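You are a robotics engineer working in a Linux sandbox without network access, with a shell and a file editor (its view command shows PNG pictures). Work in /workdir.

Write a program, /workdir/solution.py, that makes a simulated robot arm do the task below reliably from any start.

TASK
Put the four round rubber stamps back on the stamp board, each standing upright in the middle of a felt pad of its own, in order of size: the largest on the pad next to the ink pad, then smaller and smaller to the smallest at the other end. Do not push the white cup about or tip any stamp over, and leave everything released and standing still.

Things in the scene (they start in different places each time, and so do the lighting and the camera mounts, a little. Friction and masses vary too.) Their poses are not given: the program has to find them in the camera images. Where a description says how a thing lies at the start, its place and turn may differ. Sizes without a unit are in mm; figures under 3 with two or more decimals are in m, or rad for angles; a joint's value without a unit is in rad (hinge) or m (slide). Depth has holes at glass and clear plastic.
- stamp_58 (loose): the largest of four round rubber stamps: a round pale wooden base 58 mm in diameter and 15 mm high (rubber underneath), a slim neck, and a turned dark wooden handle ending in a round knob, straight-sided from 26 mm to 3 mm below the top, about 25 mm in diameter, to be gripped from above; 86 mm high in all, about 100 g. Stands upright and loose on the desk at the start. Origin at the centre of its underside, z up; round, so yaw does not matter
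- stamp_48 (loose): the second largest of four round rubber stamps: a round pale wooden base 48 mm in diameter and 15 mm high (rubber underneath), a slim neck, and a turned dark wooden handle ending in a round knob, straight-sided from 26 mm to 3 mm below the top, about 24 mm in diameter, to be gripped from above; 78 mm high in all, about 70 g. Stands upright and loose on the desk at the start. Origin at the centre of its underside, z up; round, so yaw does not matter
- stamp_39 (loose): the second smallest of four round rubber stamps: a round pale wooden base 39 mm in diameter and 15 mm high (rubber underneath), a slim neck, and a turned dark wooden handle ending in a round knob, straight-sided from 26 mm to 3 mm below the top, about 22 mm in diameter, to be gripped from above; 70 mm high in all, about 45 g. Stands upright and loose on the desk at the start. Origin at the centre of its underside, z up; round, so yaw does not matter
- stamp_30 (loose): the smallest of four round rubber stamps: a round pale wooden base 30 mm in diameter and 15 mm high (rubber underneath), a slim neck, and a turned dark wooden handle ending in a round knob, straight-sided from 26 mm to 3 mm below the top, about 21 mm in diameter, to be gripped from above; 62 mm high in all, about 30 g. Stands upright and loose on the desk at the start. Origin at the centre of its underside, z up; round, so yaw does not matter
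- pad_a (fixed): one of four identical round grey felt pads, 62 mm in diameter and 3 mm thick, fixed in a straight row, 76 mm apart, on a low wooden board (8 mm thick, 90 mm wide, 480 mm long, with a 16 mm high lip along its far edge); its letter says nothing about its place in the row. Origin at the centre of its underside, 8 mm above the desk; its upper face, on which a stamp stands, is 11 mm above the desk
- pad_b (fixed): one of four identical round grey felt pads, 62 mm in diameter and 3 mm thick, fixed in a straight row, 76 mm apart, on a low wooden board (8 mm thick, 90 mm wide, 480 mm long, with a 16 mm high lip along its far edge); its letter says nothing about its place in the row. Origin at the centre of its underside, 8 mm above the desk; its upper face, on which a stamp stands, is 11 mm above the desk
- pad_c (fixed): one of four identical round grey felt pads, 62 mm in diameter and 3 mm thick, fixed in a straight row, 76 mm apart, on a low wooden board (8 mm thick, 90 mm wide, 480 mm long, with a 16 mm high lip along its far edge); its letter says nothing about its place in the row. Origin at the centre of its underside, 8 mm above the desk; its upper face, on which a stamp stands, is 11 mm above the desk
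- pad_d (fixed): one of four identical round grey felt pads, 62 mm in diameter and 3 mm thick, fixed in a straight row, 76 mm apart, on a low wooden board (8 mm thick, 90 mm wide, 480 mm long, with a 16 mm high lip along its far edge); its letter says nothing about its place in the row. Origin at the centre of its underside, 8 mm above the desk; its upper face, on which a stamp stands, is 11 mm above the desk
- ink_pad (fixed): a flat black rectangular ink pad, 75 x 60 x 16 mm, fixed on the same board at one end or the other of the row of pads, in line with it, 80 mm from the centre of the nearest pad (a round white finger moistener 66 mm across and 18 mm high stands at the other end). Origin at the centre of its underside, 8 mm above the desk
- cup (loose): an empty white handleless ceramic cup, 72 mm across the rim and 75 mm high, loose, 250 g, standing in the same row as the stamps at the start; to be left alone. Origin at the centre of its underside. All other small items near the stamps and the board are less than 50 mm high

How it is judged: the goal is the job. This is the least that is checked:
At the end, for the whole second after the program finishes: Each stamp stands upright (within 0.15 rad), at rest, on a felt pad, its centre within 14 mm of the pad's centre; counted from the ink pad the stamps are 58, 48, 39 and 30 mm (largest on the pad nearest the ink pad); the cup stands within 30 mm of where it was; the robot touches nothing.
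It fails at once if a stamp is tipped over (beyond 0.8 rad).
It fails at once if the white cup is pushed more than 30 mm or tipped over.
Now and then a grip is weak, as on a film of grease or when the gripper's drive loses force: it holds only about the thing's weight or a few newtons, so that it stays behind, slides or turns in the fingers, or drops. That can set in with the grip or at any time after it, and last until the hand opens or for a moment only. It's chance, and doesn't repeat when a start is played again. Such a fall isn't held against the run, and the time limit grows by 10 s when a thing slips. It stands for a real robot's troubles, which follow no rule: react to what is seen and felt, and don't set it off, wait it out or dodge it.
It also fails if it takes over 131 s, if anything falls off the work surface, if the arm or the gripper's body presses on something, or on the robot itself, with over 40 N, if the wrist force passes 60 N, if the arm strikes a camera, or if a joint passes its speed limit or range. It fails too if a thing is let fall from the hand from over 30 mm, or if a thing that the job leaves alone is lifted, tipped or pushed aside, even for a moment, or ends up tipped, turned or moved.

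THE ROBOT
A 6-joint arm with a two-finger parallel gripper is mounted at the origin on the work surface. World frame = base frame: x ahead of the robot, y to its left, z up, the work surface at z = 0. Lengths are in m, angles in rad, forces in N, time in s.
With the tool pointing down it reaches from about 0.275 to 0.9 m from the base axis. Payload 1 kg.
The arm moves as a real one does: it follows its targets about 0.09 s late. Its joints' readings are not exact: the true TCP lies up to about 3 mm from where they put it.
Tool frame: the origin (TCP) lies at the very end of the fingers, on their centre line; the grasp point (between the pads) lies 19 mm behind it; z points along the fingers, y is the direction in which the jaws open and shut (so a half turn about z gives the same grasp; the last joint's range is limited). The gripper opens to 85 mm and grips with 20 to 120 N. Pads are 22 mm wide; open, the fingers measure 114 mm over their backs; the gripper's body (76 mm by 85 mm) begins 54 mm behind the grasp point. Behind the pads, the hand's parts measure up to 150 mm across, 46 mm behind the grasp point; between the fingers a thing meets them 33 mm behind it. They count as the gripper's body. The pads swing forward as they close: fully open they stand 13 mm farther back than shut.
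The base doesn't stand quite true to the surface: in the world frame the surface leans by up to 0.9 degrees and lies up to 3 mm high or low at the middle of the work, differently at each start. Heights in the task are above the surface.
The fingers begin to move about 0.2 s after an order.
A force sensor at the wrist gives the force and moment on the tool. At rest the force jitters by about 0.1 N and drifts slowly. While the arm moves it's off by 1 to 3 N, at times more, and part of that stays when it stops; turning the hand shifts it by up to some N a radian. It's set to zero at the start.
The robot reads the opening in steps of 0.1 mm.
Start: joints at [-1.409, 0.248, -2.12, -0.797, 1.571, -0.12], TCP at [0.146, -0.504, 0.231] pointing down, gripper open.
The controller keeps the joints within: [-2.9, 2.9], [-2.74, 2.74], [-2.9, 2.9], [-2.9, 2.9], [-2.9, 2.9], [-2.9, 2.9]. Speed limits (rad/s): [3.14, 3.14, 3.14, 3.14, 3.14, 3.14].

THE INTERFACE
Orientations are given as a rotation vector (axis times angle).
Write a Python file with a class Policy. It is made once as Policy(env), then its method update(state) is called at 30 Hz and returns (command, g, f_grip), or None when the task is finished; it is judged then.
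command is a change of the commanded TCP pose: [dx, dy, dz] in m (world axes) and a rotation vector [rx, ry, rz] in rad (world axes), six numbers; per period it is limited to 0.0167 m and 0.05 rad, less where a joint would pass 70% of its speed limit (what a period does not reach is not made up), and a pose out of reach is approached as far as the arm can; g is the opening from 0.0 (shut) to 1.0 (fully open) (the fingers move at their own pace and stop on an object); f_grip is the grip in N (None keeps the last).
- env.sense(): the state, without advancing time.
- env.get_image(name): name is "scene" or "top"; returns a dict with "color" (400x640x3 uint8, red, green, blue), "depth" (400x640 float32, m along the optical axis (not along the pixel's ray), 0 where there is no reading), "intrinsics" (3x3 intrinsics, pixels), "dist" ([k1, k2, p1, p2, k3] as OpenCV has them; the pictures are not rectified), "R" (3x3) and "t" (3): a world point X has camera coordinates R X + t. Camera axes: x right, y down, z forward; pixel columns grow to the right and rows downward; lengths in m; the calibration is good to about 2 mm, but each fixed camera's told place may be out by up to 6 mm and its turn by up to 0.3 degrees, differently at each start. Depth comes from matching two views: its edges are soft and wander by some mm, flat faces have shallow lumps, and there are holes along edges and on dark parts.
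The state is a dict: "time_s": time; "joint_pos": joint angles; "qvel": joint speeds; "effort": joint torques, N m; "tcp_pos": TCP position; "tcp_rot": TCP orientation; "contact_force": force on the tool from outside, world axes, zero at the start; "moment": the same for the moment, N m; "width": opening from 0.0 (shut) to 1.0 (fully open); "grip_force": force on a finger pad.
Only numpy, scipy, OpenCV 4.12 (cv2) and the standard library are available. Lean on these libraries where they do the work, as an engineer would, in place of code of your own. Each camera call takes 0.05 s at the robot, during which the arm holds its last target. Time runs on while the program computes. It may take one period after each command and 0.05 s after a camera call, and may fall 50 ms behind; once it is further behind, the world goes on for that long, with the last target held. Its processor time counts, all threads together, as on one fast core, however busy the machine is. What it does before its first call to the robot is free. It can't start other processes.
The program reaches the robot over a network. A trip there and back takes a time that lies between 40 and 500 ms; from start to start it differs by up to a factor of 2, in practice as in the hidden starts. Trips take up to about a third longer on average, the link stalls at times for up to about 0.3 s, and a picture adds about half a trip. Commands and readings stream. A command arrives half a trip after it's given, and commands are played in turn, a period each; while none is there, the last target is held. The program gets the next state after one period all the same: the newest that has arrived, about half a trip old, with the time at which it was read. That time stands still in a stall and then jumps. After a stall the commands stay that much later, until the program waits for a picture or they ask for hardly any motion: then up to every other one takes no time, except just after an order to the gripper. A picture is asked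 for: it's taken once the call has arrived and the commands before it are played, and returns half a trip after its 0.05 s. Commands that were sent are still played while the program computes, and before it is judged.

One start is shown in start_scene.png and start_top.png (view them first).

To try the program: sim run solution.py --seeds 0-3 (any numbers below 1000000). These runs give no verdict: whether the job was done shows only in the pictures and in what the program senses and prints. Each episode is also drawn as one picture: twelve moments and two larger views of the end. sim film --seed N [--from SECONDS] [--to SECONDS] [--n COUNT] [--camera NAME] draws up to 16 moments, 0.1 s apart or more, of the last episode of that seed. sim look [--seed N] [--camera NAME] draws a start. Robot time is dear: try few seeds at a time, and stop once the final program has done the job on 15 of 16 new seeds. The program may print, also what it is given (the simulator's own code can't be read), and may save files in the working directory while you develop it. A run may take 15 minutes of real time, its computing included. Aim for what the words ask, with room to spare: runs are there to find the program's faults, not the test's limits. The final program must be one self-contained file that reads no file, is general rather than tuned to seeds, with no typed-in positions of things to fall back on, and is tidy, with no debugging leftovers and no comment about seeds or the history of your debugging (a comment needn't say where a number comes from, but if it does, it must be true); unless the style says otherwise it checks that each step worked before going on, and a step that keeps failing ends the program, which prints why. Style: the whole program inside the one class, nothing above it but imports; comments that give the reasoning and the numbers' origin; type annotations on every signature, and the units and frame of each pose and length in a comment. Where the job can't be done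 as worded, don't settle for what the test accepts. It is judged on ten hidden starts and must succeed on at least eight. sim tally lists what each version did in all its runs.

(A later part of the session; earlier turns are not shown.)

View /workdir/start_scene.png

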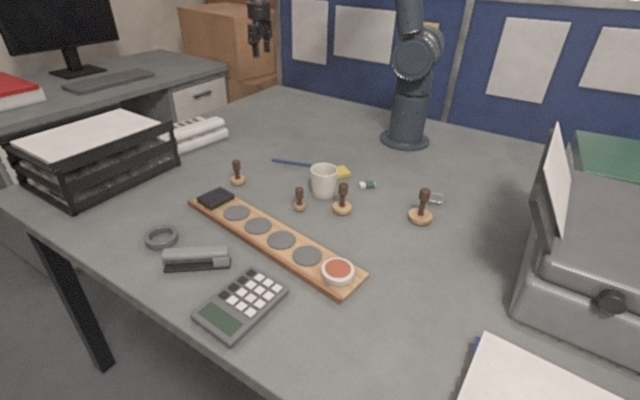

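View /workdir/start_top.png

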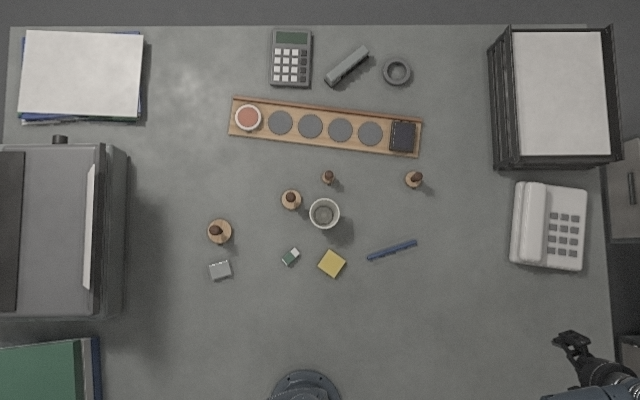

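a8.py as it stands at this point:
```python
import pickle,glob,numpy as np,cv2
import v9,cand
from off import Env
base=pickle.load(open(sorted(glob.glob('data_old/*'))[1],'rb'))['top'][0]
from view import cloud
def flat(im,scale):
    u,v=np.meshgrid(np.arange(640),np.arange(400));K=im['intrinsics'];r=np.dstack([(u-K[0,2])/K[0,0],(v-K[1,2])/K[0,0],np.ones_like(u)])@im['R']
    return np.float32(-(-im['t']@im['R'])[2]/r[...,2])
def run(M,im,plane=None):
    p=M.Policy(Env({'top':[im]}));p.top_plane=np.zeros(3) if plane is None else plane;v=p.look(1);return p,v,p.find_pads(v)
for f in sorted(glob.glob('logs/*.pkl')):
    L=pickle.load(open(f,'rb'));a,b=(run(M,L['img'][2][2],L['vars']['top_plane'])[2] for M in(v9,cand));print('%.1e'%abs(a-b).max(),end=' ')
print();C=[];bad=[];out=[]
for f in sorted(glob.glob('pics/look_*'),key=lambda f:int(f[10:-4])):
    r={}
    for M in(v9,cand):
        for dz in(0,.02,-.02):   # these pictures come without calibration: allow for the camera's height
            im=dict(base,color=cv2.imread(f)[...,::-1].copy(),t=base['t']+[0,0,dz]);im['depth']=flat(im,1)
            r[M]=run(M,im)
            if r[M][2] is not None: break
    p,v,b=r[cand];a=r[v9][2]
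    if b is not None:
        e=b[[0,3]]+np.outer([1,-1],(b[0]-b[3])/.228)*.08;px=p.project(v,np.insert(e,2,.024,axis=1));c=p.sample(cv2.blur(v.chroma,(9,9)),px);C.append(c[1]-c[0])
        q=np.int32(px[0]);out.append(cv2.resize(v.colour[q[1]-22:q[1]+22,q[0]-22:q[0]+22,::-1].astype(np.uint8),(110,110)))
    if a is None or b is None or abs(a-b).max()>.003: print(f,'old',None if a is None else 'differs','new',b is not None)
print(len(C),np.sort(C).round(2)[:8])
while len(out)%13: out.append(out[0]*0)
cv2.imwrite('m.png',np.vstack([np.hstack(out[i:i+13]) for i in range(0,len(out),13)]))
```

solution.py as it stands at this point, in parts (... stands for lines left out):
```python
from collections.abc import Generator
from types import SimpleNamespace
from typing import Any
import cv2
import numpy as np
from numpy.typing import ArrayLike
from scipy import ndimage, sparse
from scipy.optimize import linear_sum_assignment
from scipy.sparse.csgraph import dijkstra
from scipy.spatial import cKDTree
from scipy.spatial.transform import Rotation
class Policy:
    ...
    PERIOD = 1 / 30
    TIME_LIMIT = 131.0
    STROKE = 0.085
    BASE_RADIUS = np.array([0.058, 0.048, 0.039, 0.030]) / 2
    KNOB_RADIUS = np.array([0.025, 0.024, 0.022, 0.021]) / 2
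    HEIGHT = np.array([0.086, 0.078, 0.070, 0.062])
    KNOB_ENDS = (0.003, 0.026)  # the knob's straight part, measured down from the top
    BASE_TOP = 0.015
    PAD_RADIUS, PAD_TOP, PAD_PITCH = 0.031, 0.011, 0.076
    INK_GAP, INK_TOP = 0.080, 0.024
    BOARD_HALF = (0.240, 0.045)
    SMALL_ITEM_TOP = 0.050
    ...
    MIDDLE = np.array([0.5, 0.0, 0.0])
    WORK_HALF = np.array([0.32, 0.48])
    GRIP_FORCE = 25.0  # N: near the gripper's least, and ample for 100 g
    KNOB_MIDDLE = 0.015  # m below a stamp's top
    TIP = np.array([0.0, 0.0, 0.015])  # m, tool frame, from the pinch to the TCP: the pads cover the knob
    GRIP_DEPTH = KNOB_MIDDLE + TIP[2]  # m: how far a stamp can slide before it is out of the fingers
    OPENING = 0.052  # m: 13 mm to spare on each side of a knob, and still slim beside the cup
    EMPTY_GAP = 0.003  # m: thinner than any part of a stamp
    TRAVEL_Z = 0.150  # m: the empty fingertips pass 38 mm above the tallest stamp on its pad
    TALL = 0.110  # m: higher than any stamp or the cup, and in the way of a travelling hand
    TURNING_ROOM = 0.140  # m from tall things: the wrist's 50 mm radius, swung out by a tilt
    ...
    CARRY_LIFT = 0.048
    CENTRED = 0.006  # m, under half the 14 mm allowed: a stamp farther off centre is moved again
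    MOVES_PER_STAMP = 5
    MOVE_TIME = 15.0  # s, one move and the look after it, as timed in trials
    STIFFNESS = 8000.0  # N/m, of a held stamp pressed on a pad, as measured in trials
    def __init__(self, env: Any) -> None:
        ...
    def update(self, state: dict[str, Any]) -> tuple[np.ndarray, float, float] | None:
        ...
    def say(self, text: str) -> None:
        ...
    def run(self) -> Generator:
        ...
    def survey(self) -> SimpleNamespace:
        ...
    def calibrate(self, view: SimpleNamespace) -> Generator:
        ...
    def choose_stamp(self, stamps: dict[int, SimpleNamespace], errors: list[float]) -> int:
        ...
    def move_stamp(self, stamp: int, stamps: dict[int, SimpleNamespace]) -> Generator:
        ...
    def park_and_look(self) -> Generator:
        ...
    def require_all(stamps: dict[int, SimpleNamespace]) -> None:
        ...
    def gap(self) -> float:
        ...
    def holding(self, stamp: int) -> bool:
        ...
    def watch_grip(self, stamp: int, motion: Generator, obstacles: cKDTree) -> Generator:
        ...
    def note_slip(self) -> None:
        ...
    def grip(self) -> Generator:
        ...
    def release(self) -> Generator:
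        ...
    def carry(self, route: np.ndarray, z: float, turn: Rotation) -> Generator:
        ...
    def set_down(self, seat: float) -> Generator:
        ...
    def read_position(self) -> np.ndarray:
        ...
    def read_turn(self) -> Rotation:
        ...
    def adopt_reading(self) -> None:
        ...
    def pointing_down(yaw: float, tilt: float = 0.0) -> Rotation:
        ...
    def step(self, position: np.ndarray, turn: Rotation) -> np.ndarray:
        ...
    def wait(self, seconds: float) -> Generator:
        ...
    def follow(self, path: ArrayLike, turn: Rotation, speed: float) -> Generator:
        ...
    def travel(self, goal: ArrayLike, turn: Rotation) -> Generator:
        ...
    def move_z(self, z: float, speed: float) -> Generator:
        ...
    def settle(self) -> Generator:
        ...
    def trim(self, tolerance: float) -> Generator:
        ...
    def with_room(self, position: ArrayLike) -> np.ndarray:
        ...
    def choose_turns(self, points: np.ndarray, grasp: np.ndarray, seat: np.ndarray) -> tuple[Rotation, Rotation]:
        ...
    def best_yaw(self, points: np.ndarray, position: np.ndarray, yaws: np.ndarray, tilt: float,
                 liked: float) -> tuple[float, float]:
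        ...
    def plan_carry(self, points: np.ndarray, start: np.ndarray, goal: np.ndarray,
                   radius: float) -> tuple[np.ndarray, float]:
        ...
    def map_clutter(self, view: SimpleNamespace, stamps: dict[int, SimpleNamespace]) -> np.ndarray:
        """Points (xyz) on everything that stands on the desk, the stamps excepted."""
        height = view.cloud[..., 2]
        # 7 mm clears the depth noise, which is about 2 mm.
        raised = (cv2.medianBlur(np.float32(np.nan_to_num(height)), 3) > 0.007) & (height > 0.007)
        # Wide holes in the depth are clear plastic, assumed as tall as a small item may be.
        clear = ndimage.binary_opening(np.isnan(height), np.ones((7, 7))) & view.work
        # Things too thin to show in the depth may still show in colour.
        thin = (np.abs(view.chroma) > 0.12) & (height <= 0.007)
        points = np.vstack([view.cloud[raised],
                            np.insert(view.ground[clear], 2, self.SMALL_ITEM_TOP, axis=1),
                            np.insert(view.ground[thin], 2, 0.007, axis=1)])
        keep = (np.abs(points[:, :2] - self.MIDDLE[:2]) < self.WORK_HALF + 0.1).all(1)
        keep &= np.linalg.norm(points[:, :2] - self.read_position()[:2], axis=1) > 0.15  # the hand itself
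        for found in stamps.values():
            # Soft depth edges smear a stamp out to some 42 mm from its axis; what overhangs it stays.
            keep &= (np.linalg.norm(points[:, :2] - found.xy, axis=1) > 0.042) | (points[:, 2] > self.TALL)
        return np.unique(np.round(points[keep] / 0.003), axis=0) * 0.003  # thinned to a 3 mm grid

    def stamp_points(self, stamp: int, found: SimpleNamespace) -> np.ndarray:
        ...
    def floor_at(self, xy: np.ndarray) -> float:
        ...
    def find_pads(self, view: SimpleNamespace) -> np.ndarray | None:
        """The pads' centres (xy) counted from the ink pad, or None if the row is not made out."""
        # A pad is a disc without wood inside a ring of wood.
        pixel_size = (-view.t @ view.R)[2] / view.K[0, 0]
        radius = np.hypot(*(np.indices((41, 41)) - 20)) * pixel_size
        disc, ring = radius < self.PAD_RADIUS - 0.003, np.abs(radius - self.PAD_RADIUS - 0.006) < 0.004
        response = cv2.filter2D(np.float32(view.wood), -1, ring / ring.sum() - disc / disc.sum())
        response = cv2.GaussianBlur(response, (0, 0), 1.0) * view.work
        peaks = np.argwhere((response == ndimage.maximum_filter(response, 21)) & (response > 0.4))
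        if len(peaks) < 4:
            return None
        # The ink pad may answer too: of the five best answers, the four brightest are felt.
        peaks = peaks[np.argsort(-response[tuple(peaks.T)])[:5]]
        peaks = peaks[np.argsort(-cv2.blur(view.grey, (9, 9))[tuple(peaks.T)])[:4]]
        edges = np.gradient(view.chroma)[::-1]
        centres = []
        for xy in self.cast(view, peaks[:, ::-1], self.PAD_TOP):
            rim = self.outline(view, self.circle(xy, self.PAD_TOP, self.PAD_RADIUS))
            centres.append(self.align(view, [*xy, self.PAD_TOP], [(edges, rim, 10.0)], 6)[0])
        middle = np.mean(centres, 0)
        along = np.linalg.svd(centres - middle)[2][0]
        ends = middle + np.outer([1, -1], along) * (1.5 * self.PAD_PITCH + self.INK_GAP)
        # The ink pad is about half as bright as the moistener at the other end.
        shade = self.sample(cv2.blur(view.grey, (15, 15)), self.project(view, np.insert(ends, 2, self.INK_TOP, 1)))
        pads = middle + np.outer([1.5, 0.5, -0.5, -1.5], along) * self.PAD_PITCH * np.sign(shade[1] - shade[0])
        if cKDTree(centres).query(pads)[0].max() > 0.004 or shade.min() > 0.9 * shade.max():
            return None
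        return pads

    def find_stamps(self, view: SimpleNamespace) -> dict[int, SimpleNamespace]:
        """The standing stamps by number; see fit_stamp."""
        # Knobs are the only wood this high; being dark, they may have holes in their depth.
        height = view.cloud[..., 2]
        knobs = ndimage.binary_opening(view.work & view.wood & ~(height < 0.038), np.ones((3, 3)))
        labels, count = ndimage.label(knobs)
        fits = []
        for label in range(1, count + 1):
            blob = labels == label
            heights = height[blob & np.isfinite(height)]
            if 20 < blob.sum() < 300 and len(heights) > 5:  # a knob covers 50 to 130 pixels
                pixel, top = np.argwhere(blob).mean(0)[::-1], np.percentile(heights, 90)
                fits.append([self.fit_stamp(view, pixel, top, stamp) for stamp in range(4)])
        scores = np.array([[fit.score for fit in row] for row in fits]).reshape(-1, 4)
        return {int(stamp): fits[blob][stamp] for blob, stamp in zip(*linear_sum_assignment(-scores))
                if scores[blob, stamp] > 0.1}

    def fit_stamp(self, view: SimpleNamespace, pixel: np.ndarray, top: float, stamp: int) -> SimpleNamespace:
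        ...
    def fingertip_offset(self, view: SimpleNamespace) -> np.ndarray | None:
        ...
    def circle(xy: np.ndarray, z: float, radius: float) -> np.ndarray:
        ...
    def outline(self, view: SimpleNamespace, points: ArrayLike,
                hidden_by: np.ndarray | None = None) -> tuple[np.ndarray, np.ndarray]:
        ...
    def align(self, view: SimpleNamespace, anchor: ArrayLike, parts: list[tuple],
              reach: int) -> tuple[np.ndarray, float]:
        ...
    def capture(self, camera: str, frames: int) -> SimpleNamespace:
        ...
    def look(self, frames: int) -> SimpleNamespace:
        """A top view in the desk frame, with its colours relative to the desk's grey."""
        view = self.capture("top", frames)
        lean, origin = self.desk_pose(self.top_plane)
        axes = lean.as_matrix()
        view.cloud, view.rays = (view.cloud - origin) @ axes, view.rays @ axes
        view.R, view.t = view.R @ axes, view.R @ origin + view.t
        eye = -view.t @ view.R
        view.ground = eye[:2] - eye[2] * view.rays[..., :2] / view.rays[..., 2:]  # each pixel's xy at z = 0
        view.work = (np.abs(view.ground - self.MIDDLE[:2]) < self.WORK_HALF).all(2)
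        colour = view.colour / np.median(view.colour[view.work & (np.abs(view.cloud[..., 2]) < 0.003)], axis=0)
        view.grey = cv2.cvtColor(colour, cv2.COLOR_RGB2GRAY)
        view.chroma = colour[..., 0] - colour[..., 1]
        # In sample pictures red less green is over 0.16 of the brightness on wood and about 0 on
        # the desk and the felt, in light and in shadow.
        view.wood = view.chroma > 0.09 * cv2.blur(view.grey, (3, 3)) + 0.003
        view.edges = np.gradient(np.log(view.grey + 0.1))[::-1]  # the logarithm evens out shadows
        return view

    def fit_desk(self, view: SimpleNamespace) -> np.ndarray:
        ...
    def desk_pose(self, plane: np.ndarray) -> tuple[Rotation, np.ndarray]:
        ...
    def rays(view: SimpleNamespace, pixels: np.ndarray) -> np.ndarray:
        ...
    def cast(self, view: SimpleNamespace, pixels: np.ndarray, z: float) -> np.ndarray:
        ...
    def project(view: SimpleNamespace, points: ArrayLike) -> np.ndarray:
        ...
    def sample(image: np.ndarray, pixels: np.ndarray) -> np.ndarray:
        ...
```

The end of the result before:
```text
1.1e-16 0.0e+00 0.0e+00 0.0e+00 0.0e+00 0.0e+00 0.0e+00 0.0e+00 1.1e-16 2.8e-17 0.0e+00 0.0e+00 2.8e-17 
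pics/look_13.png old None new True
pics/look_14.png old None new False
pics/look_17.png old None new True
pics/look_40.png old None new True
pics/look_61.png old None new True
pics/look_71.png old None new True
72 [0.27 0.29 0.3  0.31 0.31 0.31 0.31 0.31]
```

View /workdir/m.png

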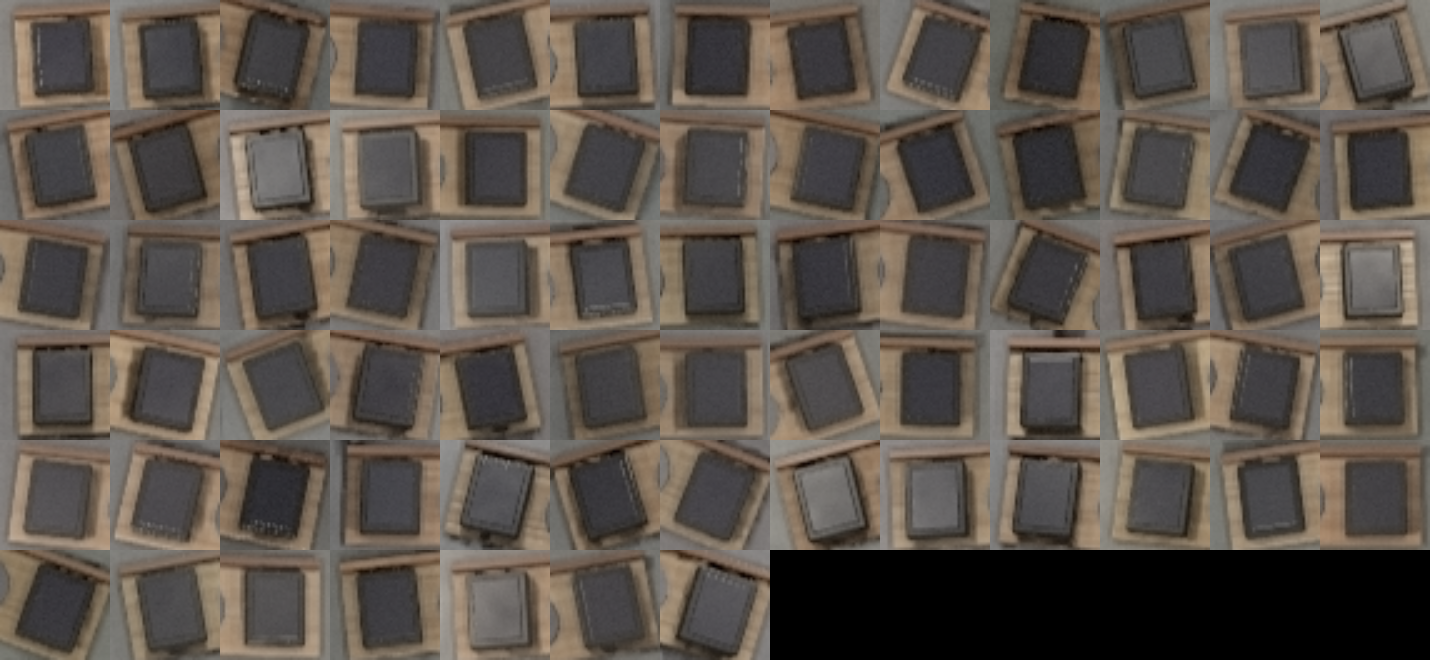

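```bash
cd /workdir; cat > a9.py <<'E'
exec(open('a8.py').read().split("for f in sorted(glob.glob('logs")[0])
R=[];o=[]
for f in sorted(glob.glob('pics/look_*'),key=lambda f:int(f[10:-4])):
    im=dict(base,color=cv2.imread(f)[...,::-1].copy());im['depth']=flat(im,1);p,v,b=run(cand,im)
    ratio=v.chroma/cv2.blur(v.grey,(3,3));m=v.work&(ratio>.05)
    n,l,st,_=cv2.connectedComponentsWithStats(np.uint8(m));big=l==1+st[1:,4].argmax()
    R.append((np.median(ratio[cv2.erode(np.uint8(big),np.ones((3,3)))>0]),f,v))
R.sort(key=lambda r:r[0]);print([(round(float(r[0]),2),r[1][10:-4]) for r in R[:10]+R[-2:]])
for r in [x for x in R if x[1].endswith('_14.png')]+R[:3]:
    v=r[2];o.append(cv2.resize(np.hstack([v.colour[70:290,130:480,::-1].astype(np.uint8),np.dstack([np.uint8(v.wood)*255]*3)[70:290,130:480]]),None,fx=1.8,fy=1.8,interpolation=0))
cv2.imwrite('m.png',np.vstack(o))
E
python3 a9.py
```

View /workdir/m.png

```text
[(0.1, '14'), (0.1, '60'), (0.11, '45'), (0.11, '68'), (0.11, '27'), (0.11, '25'), (0.11, '62'), (0.11, '28'), (0.11, '38'), (0.11, '17'), (0.2, '3'), (0.2, '10')]
/workdir/a9.py:5: RuntimeWarning: invalid value encountered in divide
  ratio=v.chroma/cv2.blur(v.grey,(3,3));m=v.work&(ratio>.05)
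```

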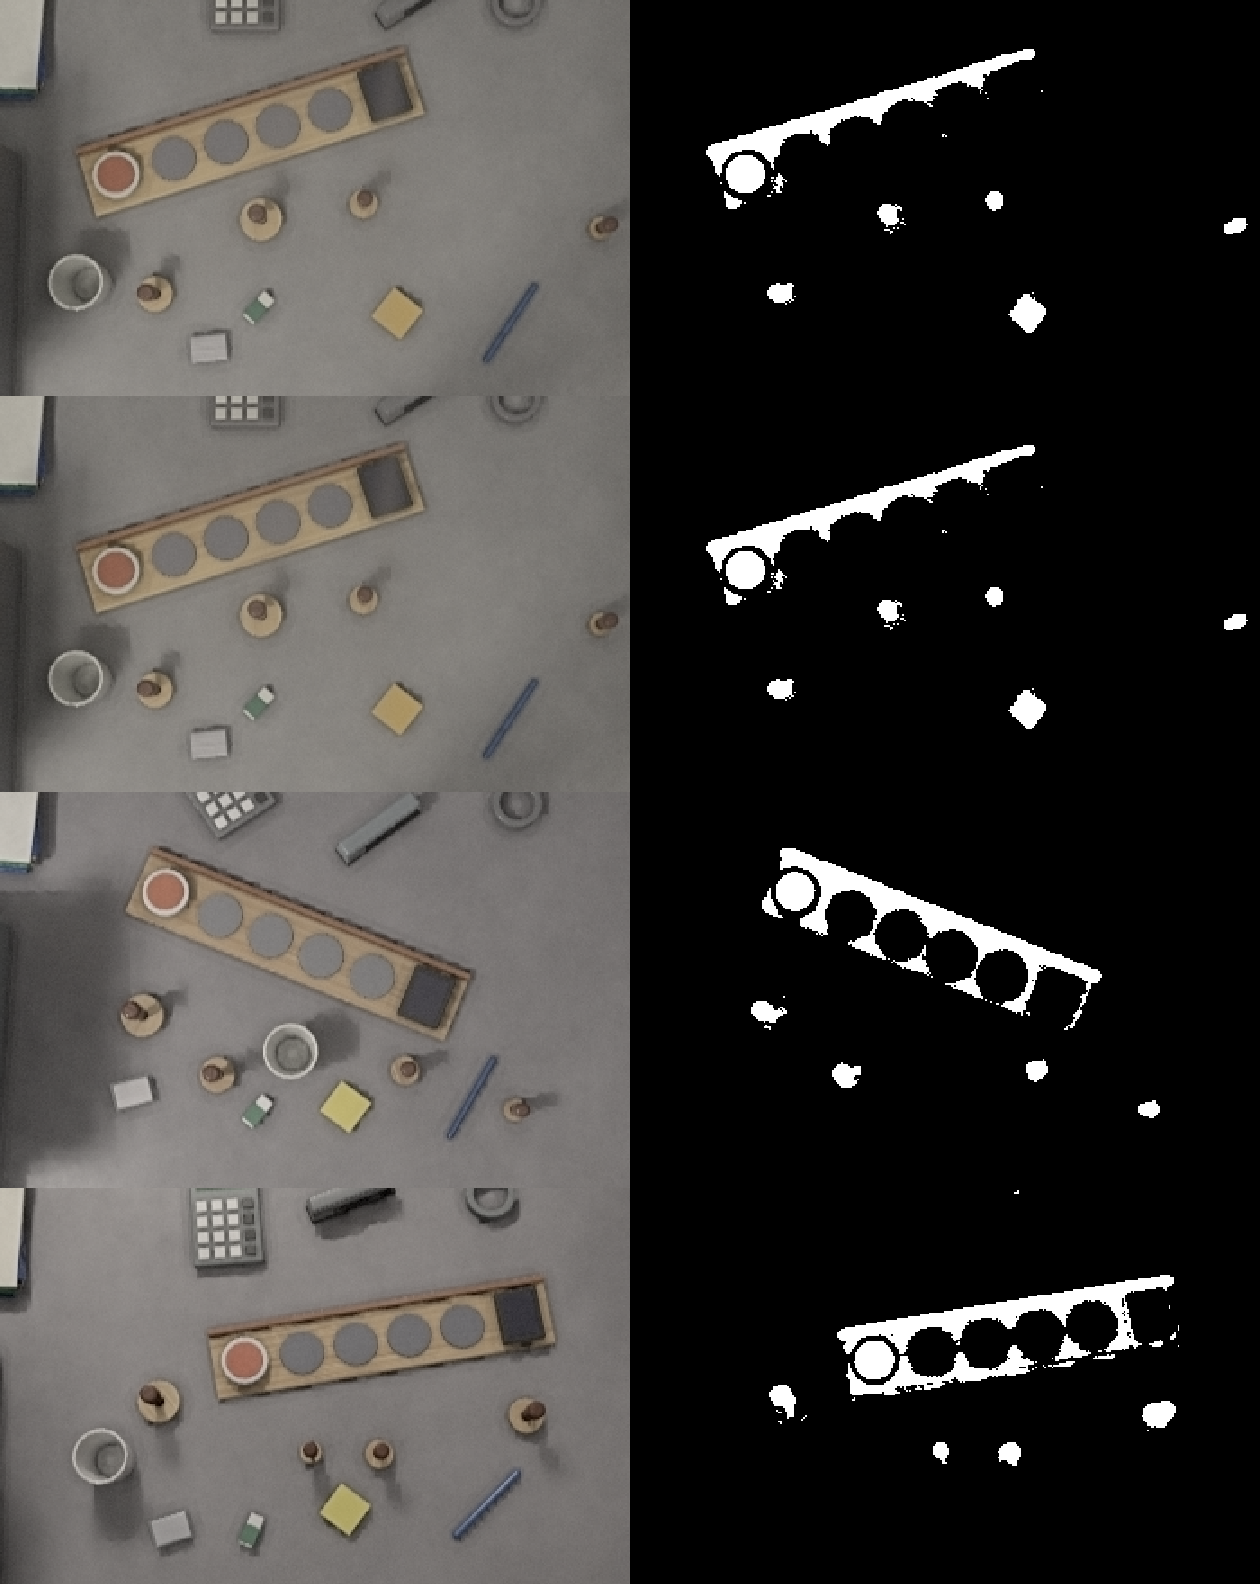

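```bash
cd /workdir; python3 - <<'E'
s=open('cand.py').read()
def R(a,b,n=1):
    global s
    assert s.count(a)==n,(a,s.count(a))
    s=s.replace(a,b)
i=s.index("        view.chroma = colour");j=s.index("        view.edges =")
s=s[:i]+'''        view.redness, view.warmth = colour[..., 0] - colour[..., 1], colour[..., 0] - colour[..., 2]
        # Taken as shares of the brightness, both hold in shadow and are about 0 on desk and felt.
        # The limits lie about halfway to the knobs' redness and the board's warmth in sample pictures.
        brightness = cv2.blur(view.grey, (3, 3)) + 0.033
        view.brown, view.wood = view.redness > 0.09 * brightness, view.warmth > 0.18 * brightness
'''+s[j:]
R("np.gradient(view.chroma)","np.gradient(view.warmth)")
R("(edges, rim, 10.0)","(edges, rim, 4.0)")
R("view.work & view.wood & ~","view.work & view.brown & ~")
R("Knobs are the only wood this high","Knobs are the only brown things this high")
s=s.replace("view.chroma","view.redness")
R("None, 0.2  # sample pictures have a contrast of 0.4 or more","None, 0.13  # half the least contrast in sample pictures")
open('cand.py','w').write(s)
E
sed -i 's/v.chroma/v.redness/' a8.py; python3 a8.py; cat > a9.py <<'E'
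exec(open('a8.py').read().split("for f in sorted(glob.glob('logs")[0])
R=[];K=[]
for f in sorted(glob.glob('pics/look_*'),key=lambda f:int(f[10:-4])):
    im=dict(base,color=cv2.imread(f)[...,::-1].copy());im['depth']=flat(im,1);p,v,b=run(cand,im)
    br=cv2.blur(v.grey,(3,3))+.033
    n,l,st,_=cv2.connectedComponentsWithStats(np.uint8(v.wood&v.work));k=1+st[1:,4].argmax()
    R.append(np.median((v.warmth/br)[cv2.erode(np.uint8(l==k),np.ones((3,3)))>0]))
    for j in range(1,n):
        if j!=k and 80<st[j,4]<700:
            m=cv2.erode(np.uint8(l==j),np.ones((3,3)))>0
            if m.sum()>20:
                g=v.grey[m];d=g<np.sort(g)[20]
                if g.min()<.6*g.max(): K.append(np.median((v.redness/br)[m][d]))
print(np.percentile(R,[0,10,50,100]).round(2),len(K),np.percentile(K,[0,2,10,50,100]).round(2))
E
python3 a9.py
```

```text
1.9e-04 8.8e-04 2.9e-04 3.2e-04 1.7e-04 4.1e-04 1.6e-04 5.3e-04 8.0e-04 1.2e-04 4.9e-04 1.8e-04 1.4e-03 
pics/look_13.png old None new True
pics/look_14.png old None new True
pics/look_17.png old None new True
pics/look_40.png old None new True
pics/look_61.png old None new True
pics/look_71.png old None new True
73 [0.27 0.29 0.3  0.31 0.31 0.31 0.31 0.31]
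[0.25 0.26 0.28 0.35] 349 [0.01 0.03 0.07 0.21 0.49]
```

```bash
cd /workdir; sed -i 's/view.warmth > 0.18/view.warmth > 0.13/' cand.py; python3 a8.py; cat > a9.py <<'E'
exec(open('a8.py').read().split("for f in sorted(glob.glob('logs")[0])
from scipy import ndimage
K=[]
for f in sorted(glob.glob('pics/look_*'),key=lambda f:int(f[10:-4])):
    im=dict(base,color=cv2.imread(f)[...,::-1].copy());im['depth']=flat(im,1);p,v,b=run(cand,im)
    br=cv2.blur(v.grey,(3,3))+.033
    n,l,st,_=cv2.connectedComponentsWithStats(np.uint8(ndimage.binary_opening(v.brown&v.work,np.ones((3,3)))))
    r=sorted([(np.sort((v.redness/br)[l==j])[-21],st[j,4]) for j in range(1,n) if 20<st[j,4]<700],reverse=True)
    K.append(r[3][0] if len(r)>3 else 0)
print('4th reddest blob, 21st reddest pixel',np.sort(K).round(2)[:10])
for f in sorted(glob.glob('logs/*.pkl')):
    L=pickle.load(open(f,'rb'));o=[]
    for M in(v9,cand):
        p=M.Policy(Env({'top':[L['img'][2][2]]}));p.top_plane=L['vars']['top_plane'];v=p.look(1);c=[];al=p.align
        def g(*a): r=al(*a);c.append(r[0]);return r
        p.align=g;P=p.find_pads(v);o.append(round(1000*max(min(np.linalg.norm(x-q) for x in c) for q in P),1))
    print(*o,end=' | ')
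E
python3 a9.py
```

```text
1.9e-04 8.8e-04 3.0e-04 3.4e-04 1.7e-04 3.2e-04 1.3e-04 5.4e-04 8.0e-04 1.4e-04 4.9e-04 1.6e-04 1.4e-03 
pics/look_13.png old None new True
pics/look_14.png old None new True
pics/look_17.png old None new True
pics/look_40.png old None new True
pics/look_61.png old None new True
pics/look_71.png old None new True
73 [0.27 0.29 0.3  0.31 0.31 0.31 0.31 0.31]
4th reddest blob, 21st reddest pixel [0.14 0.15 0.15 0.15 0.15 0.15 0.16 0.16 0.16 0.16]
0.7 0.6 | 1.3 0.3 | 0.7 0.4 | 0.4 0.2 | 0.6 0.4 | 0.6 0.5 | 0.7 0.4 | 0.5 0.4 | 1.2 0.7 | 0.4 0.3 | 0.6 0.8 | 0.7 0.4 | 0.4 0.8 |
```

```bash
cd /workdir; cp cand.py solution.py; awk 'length>120' solution.py; sim run solution.py --seeds 400-407 | grep -v "drawn" | awk '/^seed/{last=""} /distance from/{last=$0;next} /done|giving/{print last} {print}'
```

```text
seed 400: ran (85.09 s, 0.94 s of it while the program computed)
  peaks (forces smoothed over 0.04 s; joint_speed as a share of its limit): {'wrist_N': 17.88, 'joint_speed': 0.43}
  printed:
      3.9 s: the camera sees the fingers [ 2.3 -0.6] mm from their reading
     42.8 s: the grip fell to 3 N: putting the stamp down to grip it afresh
     83.7 s: distance from the pads' centres, largest stamp first (mm): 0.7, 3.6, 2.5, 3.9
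     83.7 s: done
seed 401: ran (77.08 s, 0.59 s of it while the program computed)
  peaks (forces smoothed over 0.04 s; joint_speed as a share of its limit): {'wrist_N': 12.91, 'joint_speed': 0.4}
  printed:
      3.5 s: the camera sees the fingers [-3.  -1.2] mm from their reading
      8.0 s: the grip fell to 4 N: putting the stamp down to grip it afresh
     75.7 s: distance from the pads' centres, largest stamp first (mm): 0.8, 1.3, 1.7, 2.8
     75.7 s: done
seed 402: ran (67.56 s, 0.51 s of it while the program computed)
  peaks (forces smoothed over 0.04 s; joint_speed as a share of its limit): {'wrist_N': 14.29, 'joint_speed': 0.38}
  printed:
      3.8 s: the camera sees the fingers [-8.2  2.4] mm from their reading
     66.2 s: distance from the pads' centres, largest stamp first (mm): 1.8, 2.4, 1.7, 3.4
     66.2 s: done
seed 403: ran (79.68 s, 0.77 s of it while the program computed)
  peaks (forces smoothed over 0.04 s; joint_speed as a share of its limit): {'wrist_N': 10.85, 'joint_speed': 0.48}
  printed:
      3.7 s: the camera sees the fingers [-1.5 -3.4] mm from their reading
     42.2 s: the grip fell to 8 N: putting the stamp down to grip it afresh
     78.3 s: distance from the pads' centres, largest stamp first (mm): 4.5, 3.0, 1.3, 0.7
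     78.3 s: done
seed 404: ran (69.7 s, 0.82 s of it while the program computed)
  peaks (forces smoothed over 0.04 s; joint_speed as a share of its limit): {'wrist_N': 11.82, 'joint_speed': 0.44}
  printed:
      3.6 s: the camera sees the fingers [-3. -0.] mm from their reading
     68.3 s: distance from the pads' centres, largest stamp first (mm): 2.4, 2.4, 1.5, 2.5
     68.3 s: done
seed 405: ran (84.53 s, 0.69 s of it while the program computed)
  peaks (forces smoothed over 0.04 s; joint_speed as a share of its limit): {'wrist_N': 16.11, 'joint_speed': 0.42}
  printed:
      3.5 s: the camera sees the fingers [-4.1 -9.5] mm from their reading
      7.8 s: the grip fell to 5 N: putting the stamp down to grip it afresh
     17.6 s: the grip fell to 12 N: putting the stamp down to grip it afresh
     83.2 s: distance from the pads' centres, largest stamp first (mm): 0.7, 2.5, 0.5, 4.3
     83.2 s: done
seed 406: ran (68.02 s, 0.57 s of it while the program computed)
  peaks (forces smoothed over 0.04 s; joint_speed as a share of its limit): {'wrist_N': 11.54, 'joint_speed': 0.52}
  printed:
      3.5 s: the camera sees the fingers [-4.6 -3.2] mm from their reading
     66.7 s: distance from the pads' centres, largest stamp first (mm): 1.3, 4.7, 2.2, 3.7
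     66.7 s: done
seed 407: ran (67.67 s, 0.86 s of it while the program computed)
  peaks (forces smoothed over 0.04 s; joint_speed as a share of its limit): {'wrist_N': 10.52, 'joint_speed': 0.35}
  printed:
      3.6 s: the camera sees the fingers [ 4.9 -4.3] mm from their reading
     66.3 s: distance from the pads' centres, largest stamp first (mm): 1.6, 0.4, 1.9, 2.0
     66.3 s: done
8 run
```

```bash
cd /workdir; sim run solution.py --seeds 408-415 | grep -v "drawn" | awk '/^seed/{last=""} /distance from/{last=$0;next} /done|giving/{print last} {print}'; sim tally | tail -2; python3 - <<'E'
import cv2,glob,numpy as np
F=sorted(glob.glob('pics/film_*_4[01][0-9].png'),key=lambda f:f[-7:]);o=[]
for f in F:
    I=cv2.imread(f)[675+140:675+390,620:1120].copy();cv2.putText(I,f[-7:-4],(5,20),0,.7,(0,255,255),2);o.append(I)
while len(o)<16:o.append(o[0]*0)
cv2.imwrite('m.png',np.vstack([np.hstack(o[i:i+4]) for i in range(0,16,4)]))
E
```

View /workdir/m.png

```text
seed 408: ran (67.94 s, 0.5 s of it while the program computed)
  peaks (forces smoothed over 0.04 s; joint_speed as a share of its limit): {'wrist_N': 9.52, 'joint_speed': 0.47}
  printed:
      3.6 s: the camera sees the fingers [-2.2 -8.3] mm from their reading
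     66.6 s: distance from the pads' centres, largest stamp first (mm): 0.2, 0.9, 0.3, 1.7
     66.6 s: done
seed 409: ran (81.86 s, 0.87 s of it while the program computed)
  peaks (forces smoothed over 0.04 s; joint_speed as a share of its limit): {'wrist_N': 9.14, 'joint_speed': 0.43}
  printed:
      3.6 s: the camera sees the fingers [-7.7 -4.8] mm from their reading
      8.1 s: the grip fell to 4 N: putting the stamp down to grip it afresh
     32.1 s: the grip fell to 5 N: putting the stamp down to grip it afresh
     80.5 s: distance from the pads' centres, largest stamp first (mm): 1.3, 1.7, 2.6, 4.4
     80.5 s: done
seed 410: ran (93.09 s, 0.68 s of it while the program computed)
  peaks (forces smoothed over 0.04 s; joint_speed as a share of its limit): {'wrist_N': 21.5, 'joint_speed': 0.42}
  printed:
      3.8 s: the camera sees the fingers [-2.   6.9] mm from their reading
     58.3 s: the grip fell to 1 N: putting the stamp down to grip it afresh
     67.9 s: the grip fell to 4 N: putting the stamp down to grip it afresh
     91.7 s: distance from the pads' centres, largest stamp first (mm): 1.6, 1.9, 1.8, 1.6
     91.7 s: done
seed 411: ran (70.93 s, 0.44 s of it while the program computed)
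  peaks (forces smoothed over 0.04 s; joint_speed as a share of its limit): {'wrist_N': 11.67, 'joint_speed': 0.34}
  printed:
      3.5 s: the camera sees the fingers [-6.7  1.5] mm from their reading
     50.8 s: the grip fell to 2 N: putting the stamp down to grip it afresh
     69.6 s: distance from the pads' centres, largest stamp first (mm): 0.9, 0.6, 2.1, 3.5
     69.6 s: done
seed 412: ran (65.85 s, 0.38 s of it while the program computed)
  peaks (forces smoothed over 0.04 s; joint_speed as a share of its limit): {'wrist_N': 10.9, 'joint_speed': 0.37}
  printed:
      3.5 s: the camera sees the fingers [-4.2  1.2] mm from their reading
     64.5 s: distance from the pads' centres, largest stamp first (mm): 1.1, 1.7, 3.3, 1.4
     64.5 s: done
seed 413: ran (67.3 s, 0.43 s of it while the program computed)
  peaks (forces smoothed over 0.04 s; joint_speed as a share of its limit): {'wrist_N': 11.7, 'joint_speed': 0.39}
  printed:
      3.6 s: the camera sees the fingers [ 3.1 -1.9] mm from their reading
     65.9 s: distance from the pads' centres, largest stamp first (mm): 3.3, 4.4, 2.8, 3.2
     65.9 s: done
seed 414: ran (75.85 s, 0.54 s of it while the program computed)
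  peaks (forces smoothed over 0.04 s; joint_speed as a share of its limit): {'wrist_N': 9.46, 'joint_speed': 0.41}
  printed:
      3.4 s: the camera sees the fingers [ 3.1 -1.2] mm from their reading
     38.8 s: the grip fell to 3 N: putting the stamp down to grip it afresh
     74.5 s: distance from the pads' centres, largest stamp first (mm): 2.2, 1.6, 1.1, 1.7
     74.5 s: done
seed 415: ran (68.88 s, 0.48 s of it while the program computed)
  peaks (forces smoothed over 0.04 s; joint_speed as a share of its limit): {'wrist_N': 16.1, 'joint_speed': 0.43}
  printed:
      3.3 s: the camera sees the fingers [ 1.2 -3.9] mm from their reading
     67.5 s: distance from the pads' centres, largest stamp first (mm): 1.1, 1.8, 2.1, 2.4
     67.5 s: done
8 run
version 9, solution.py: 16 runs, on seeds 200-215; peak wrist force 18 N, highest fall 0 mm, largest shift of a thing to be left alone 0 mm
version 10, solution.py as it stands: 16 runs, on seeds 400-415; peak wrist force 22 N, highest fall 0 mm, largest shift of a thing to be left alone 1 mm
```

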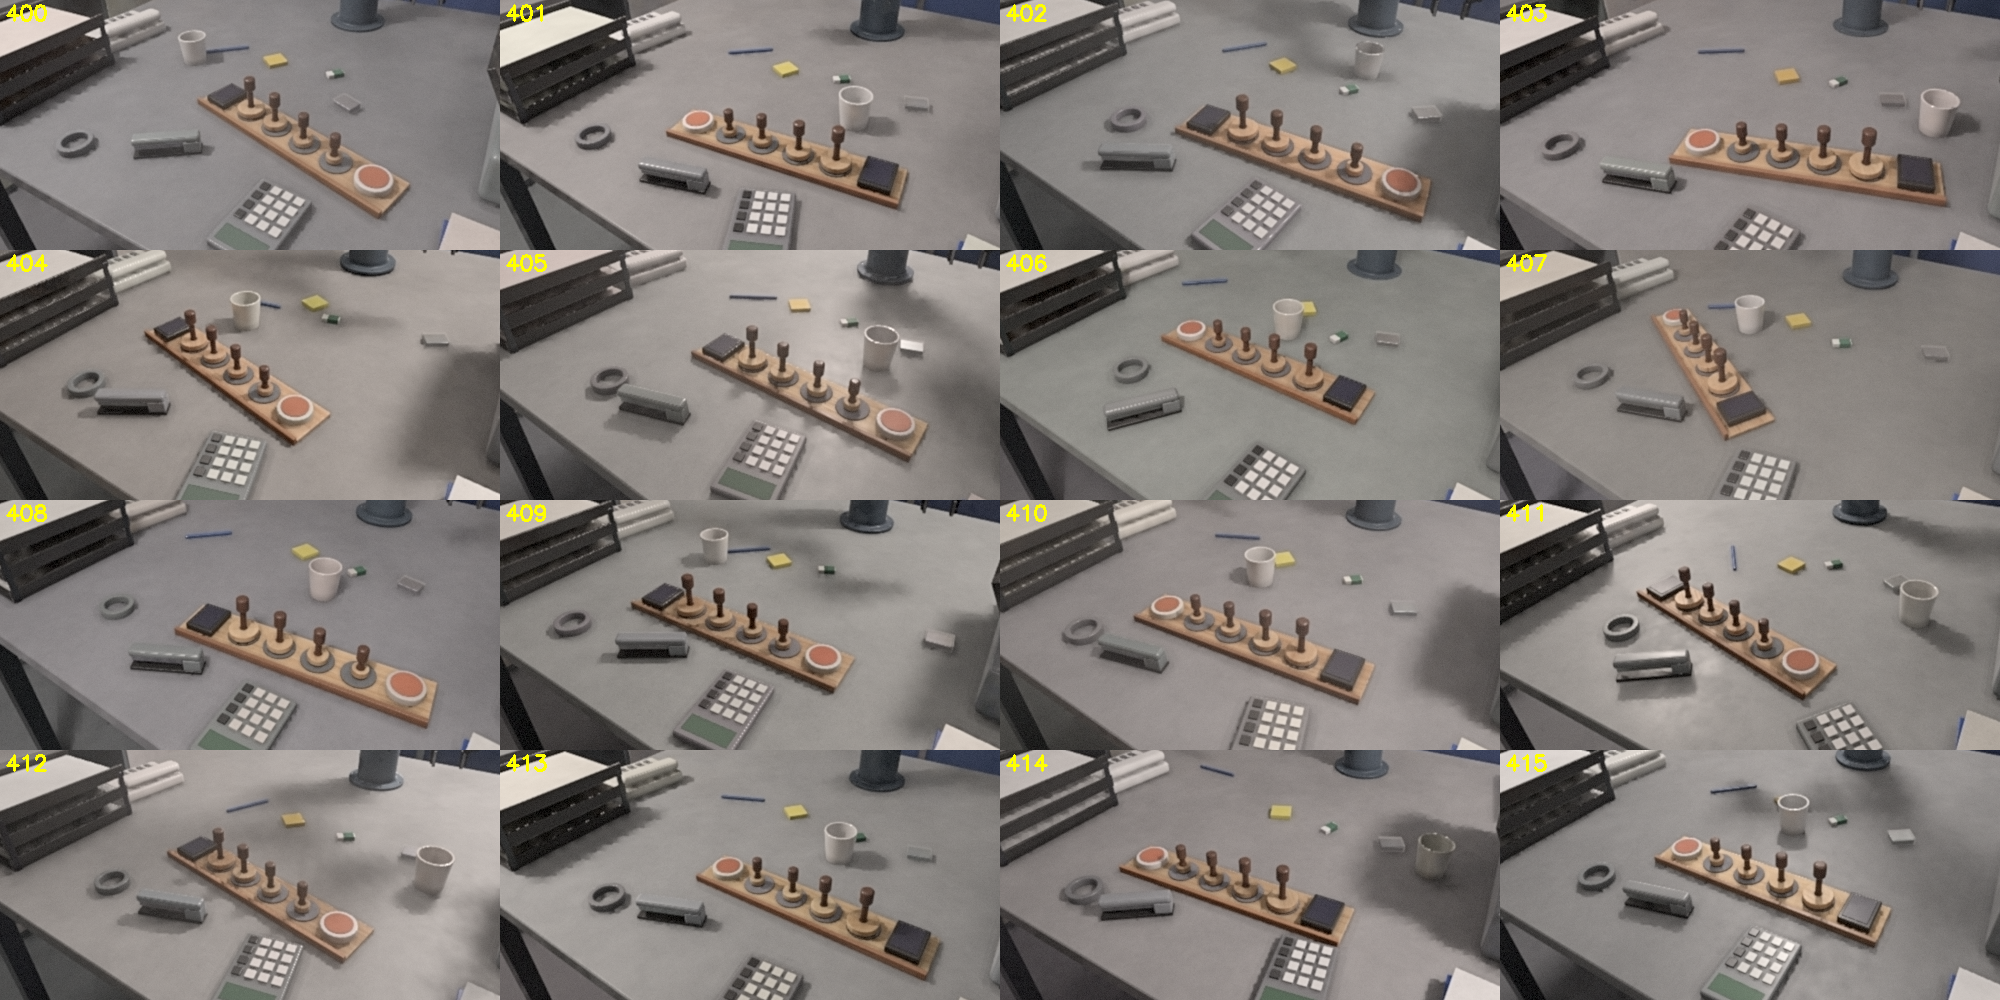

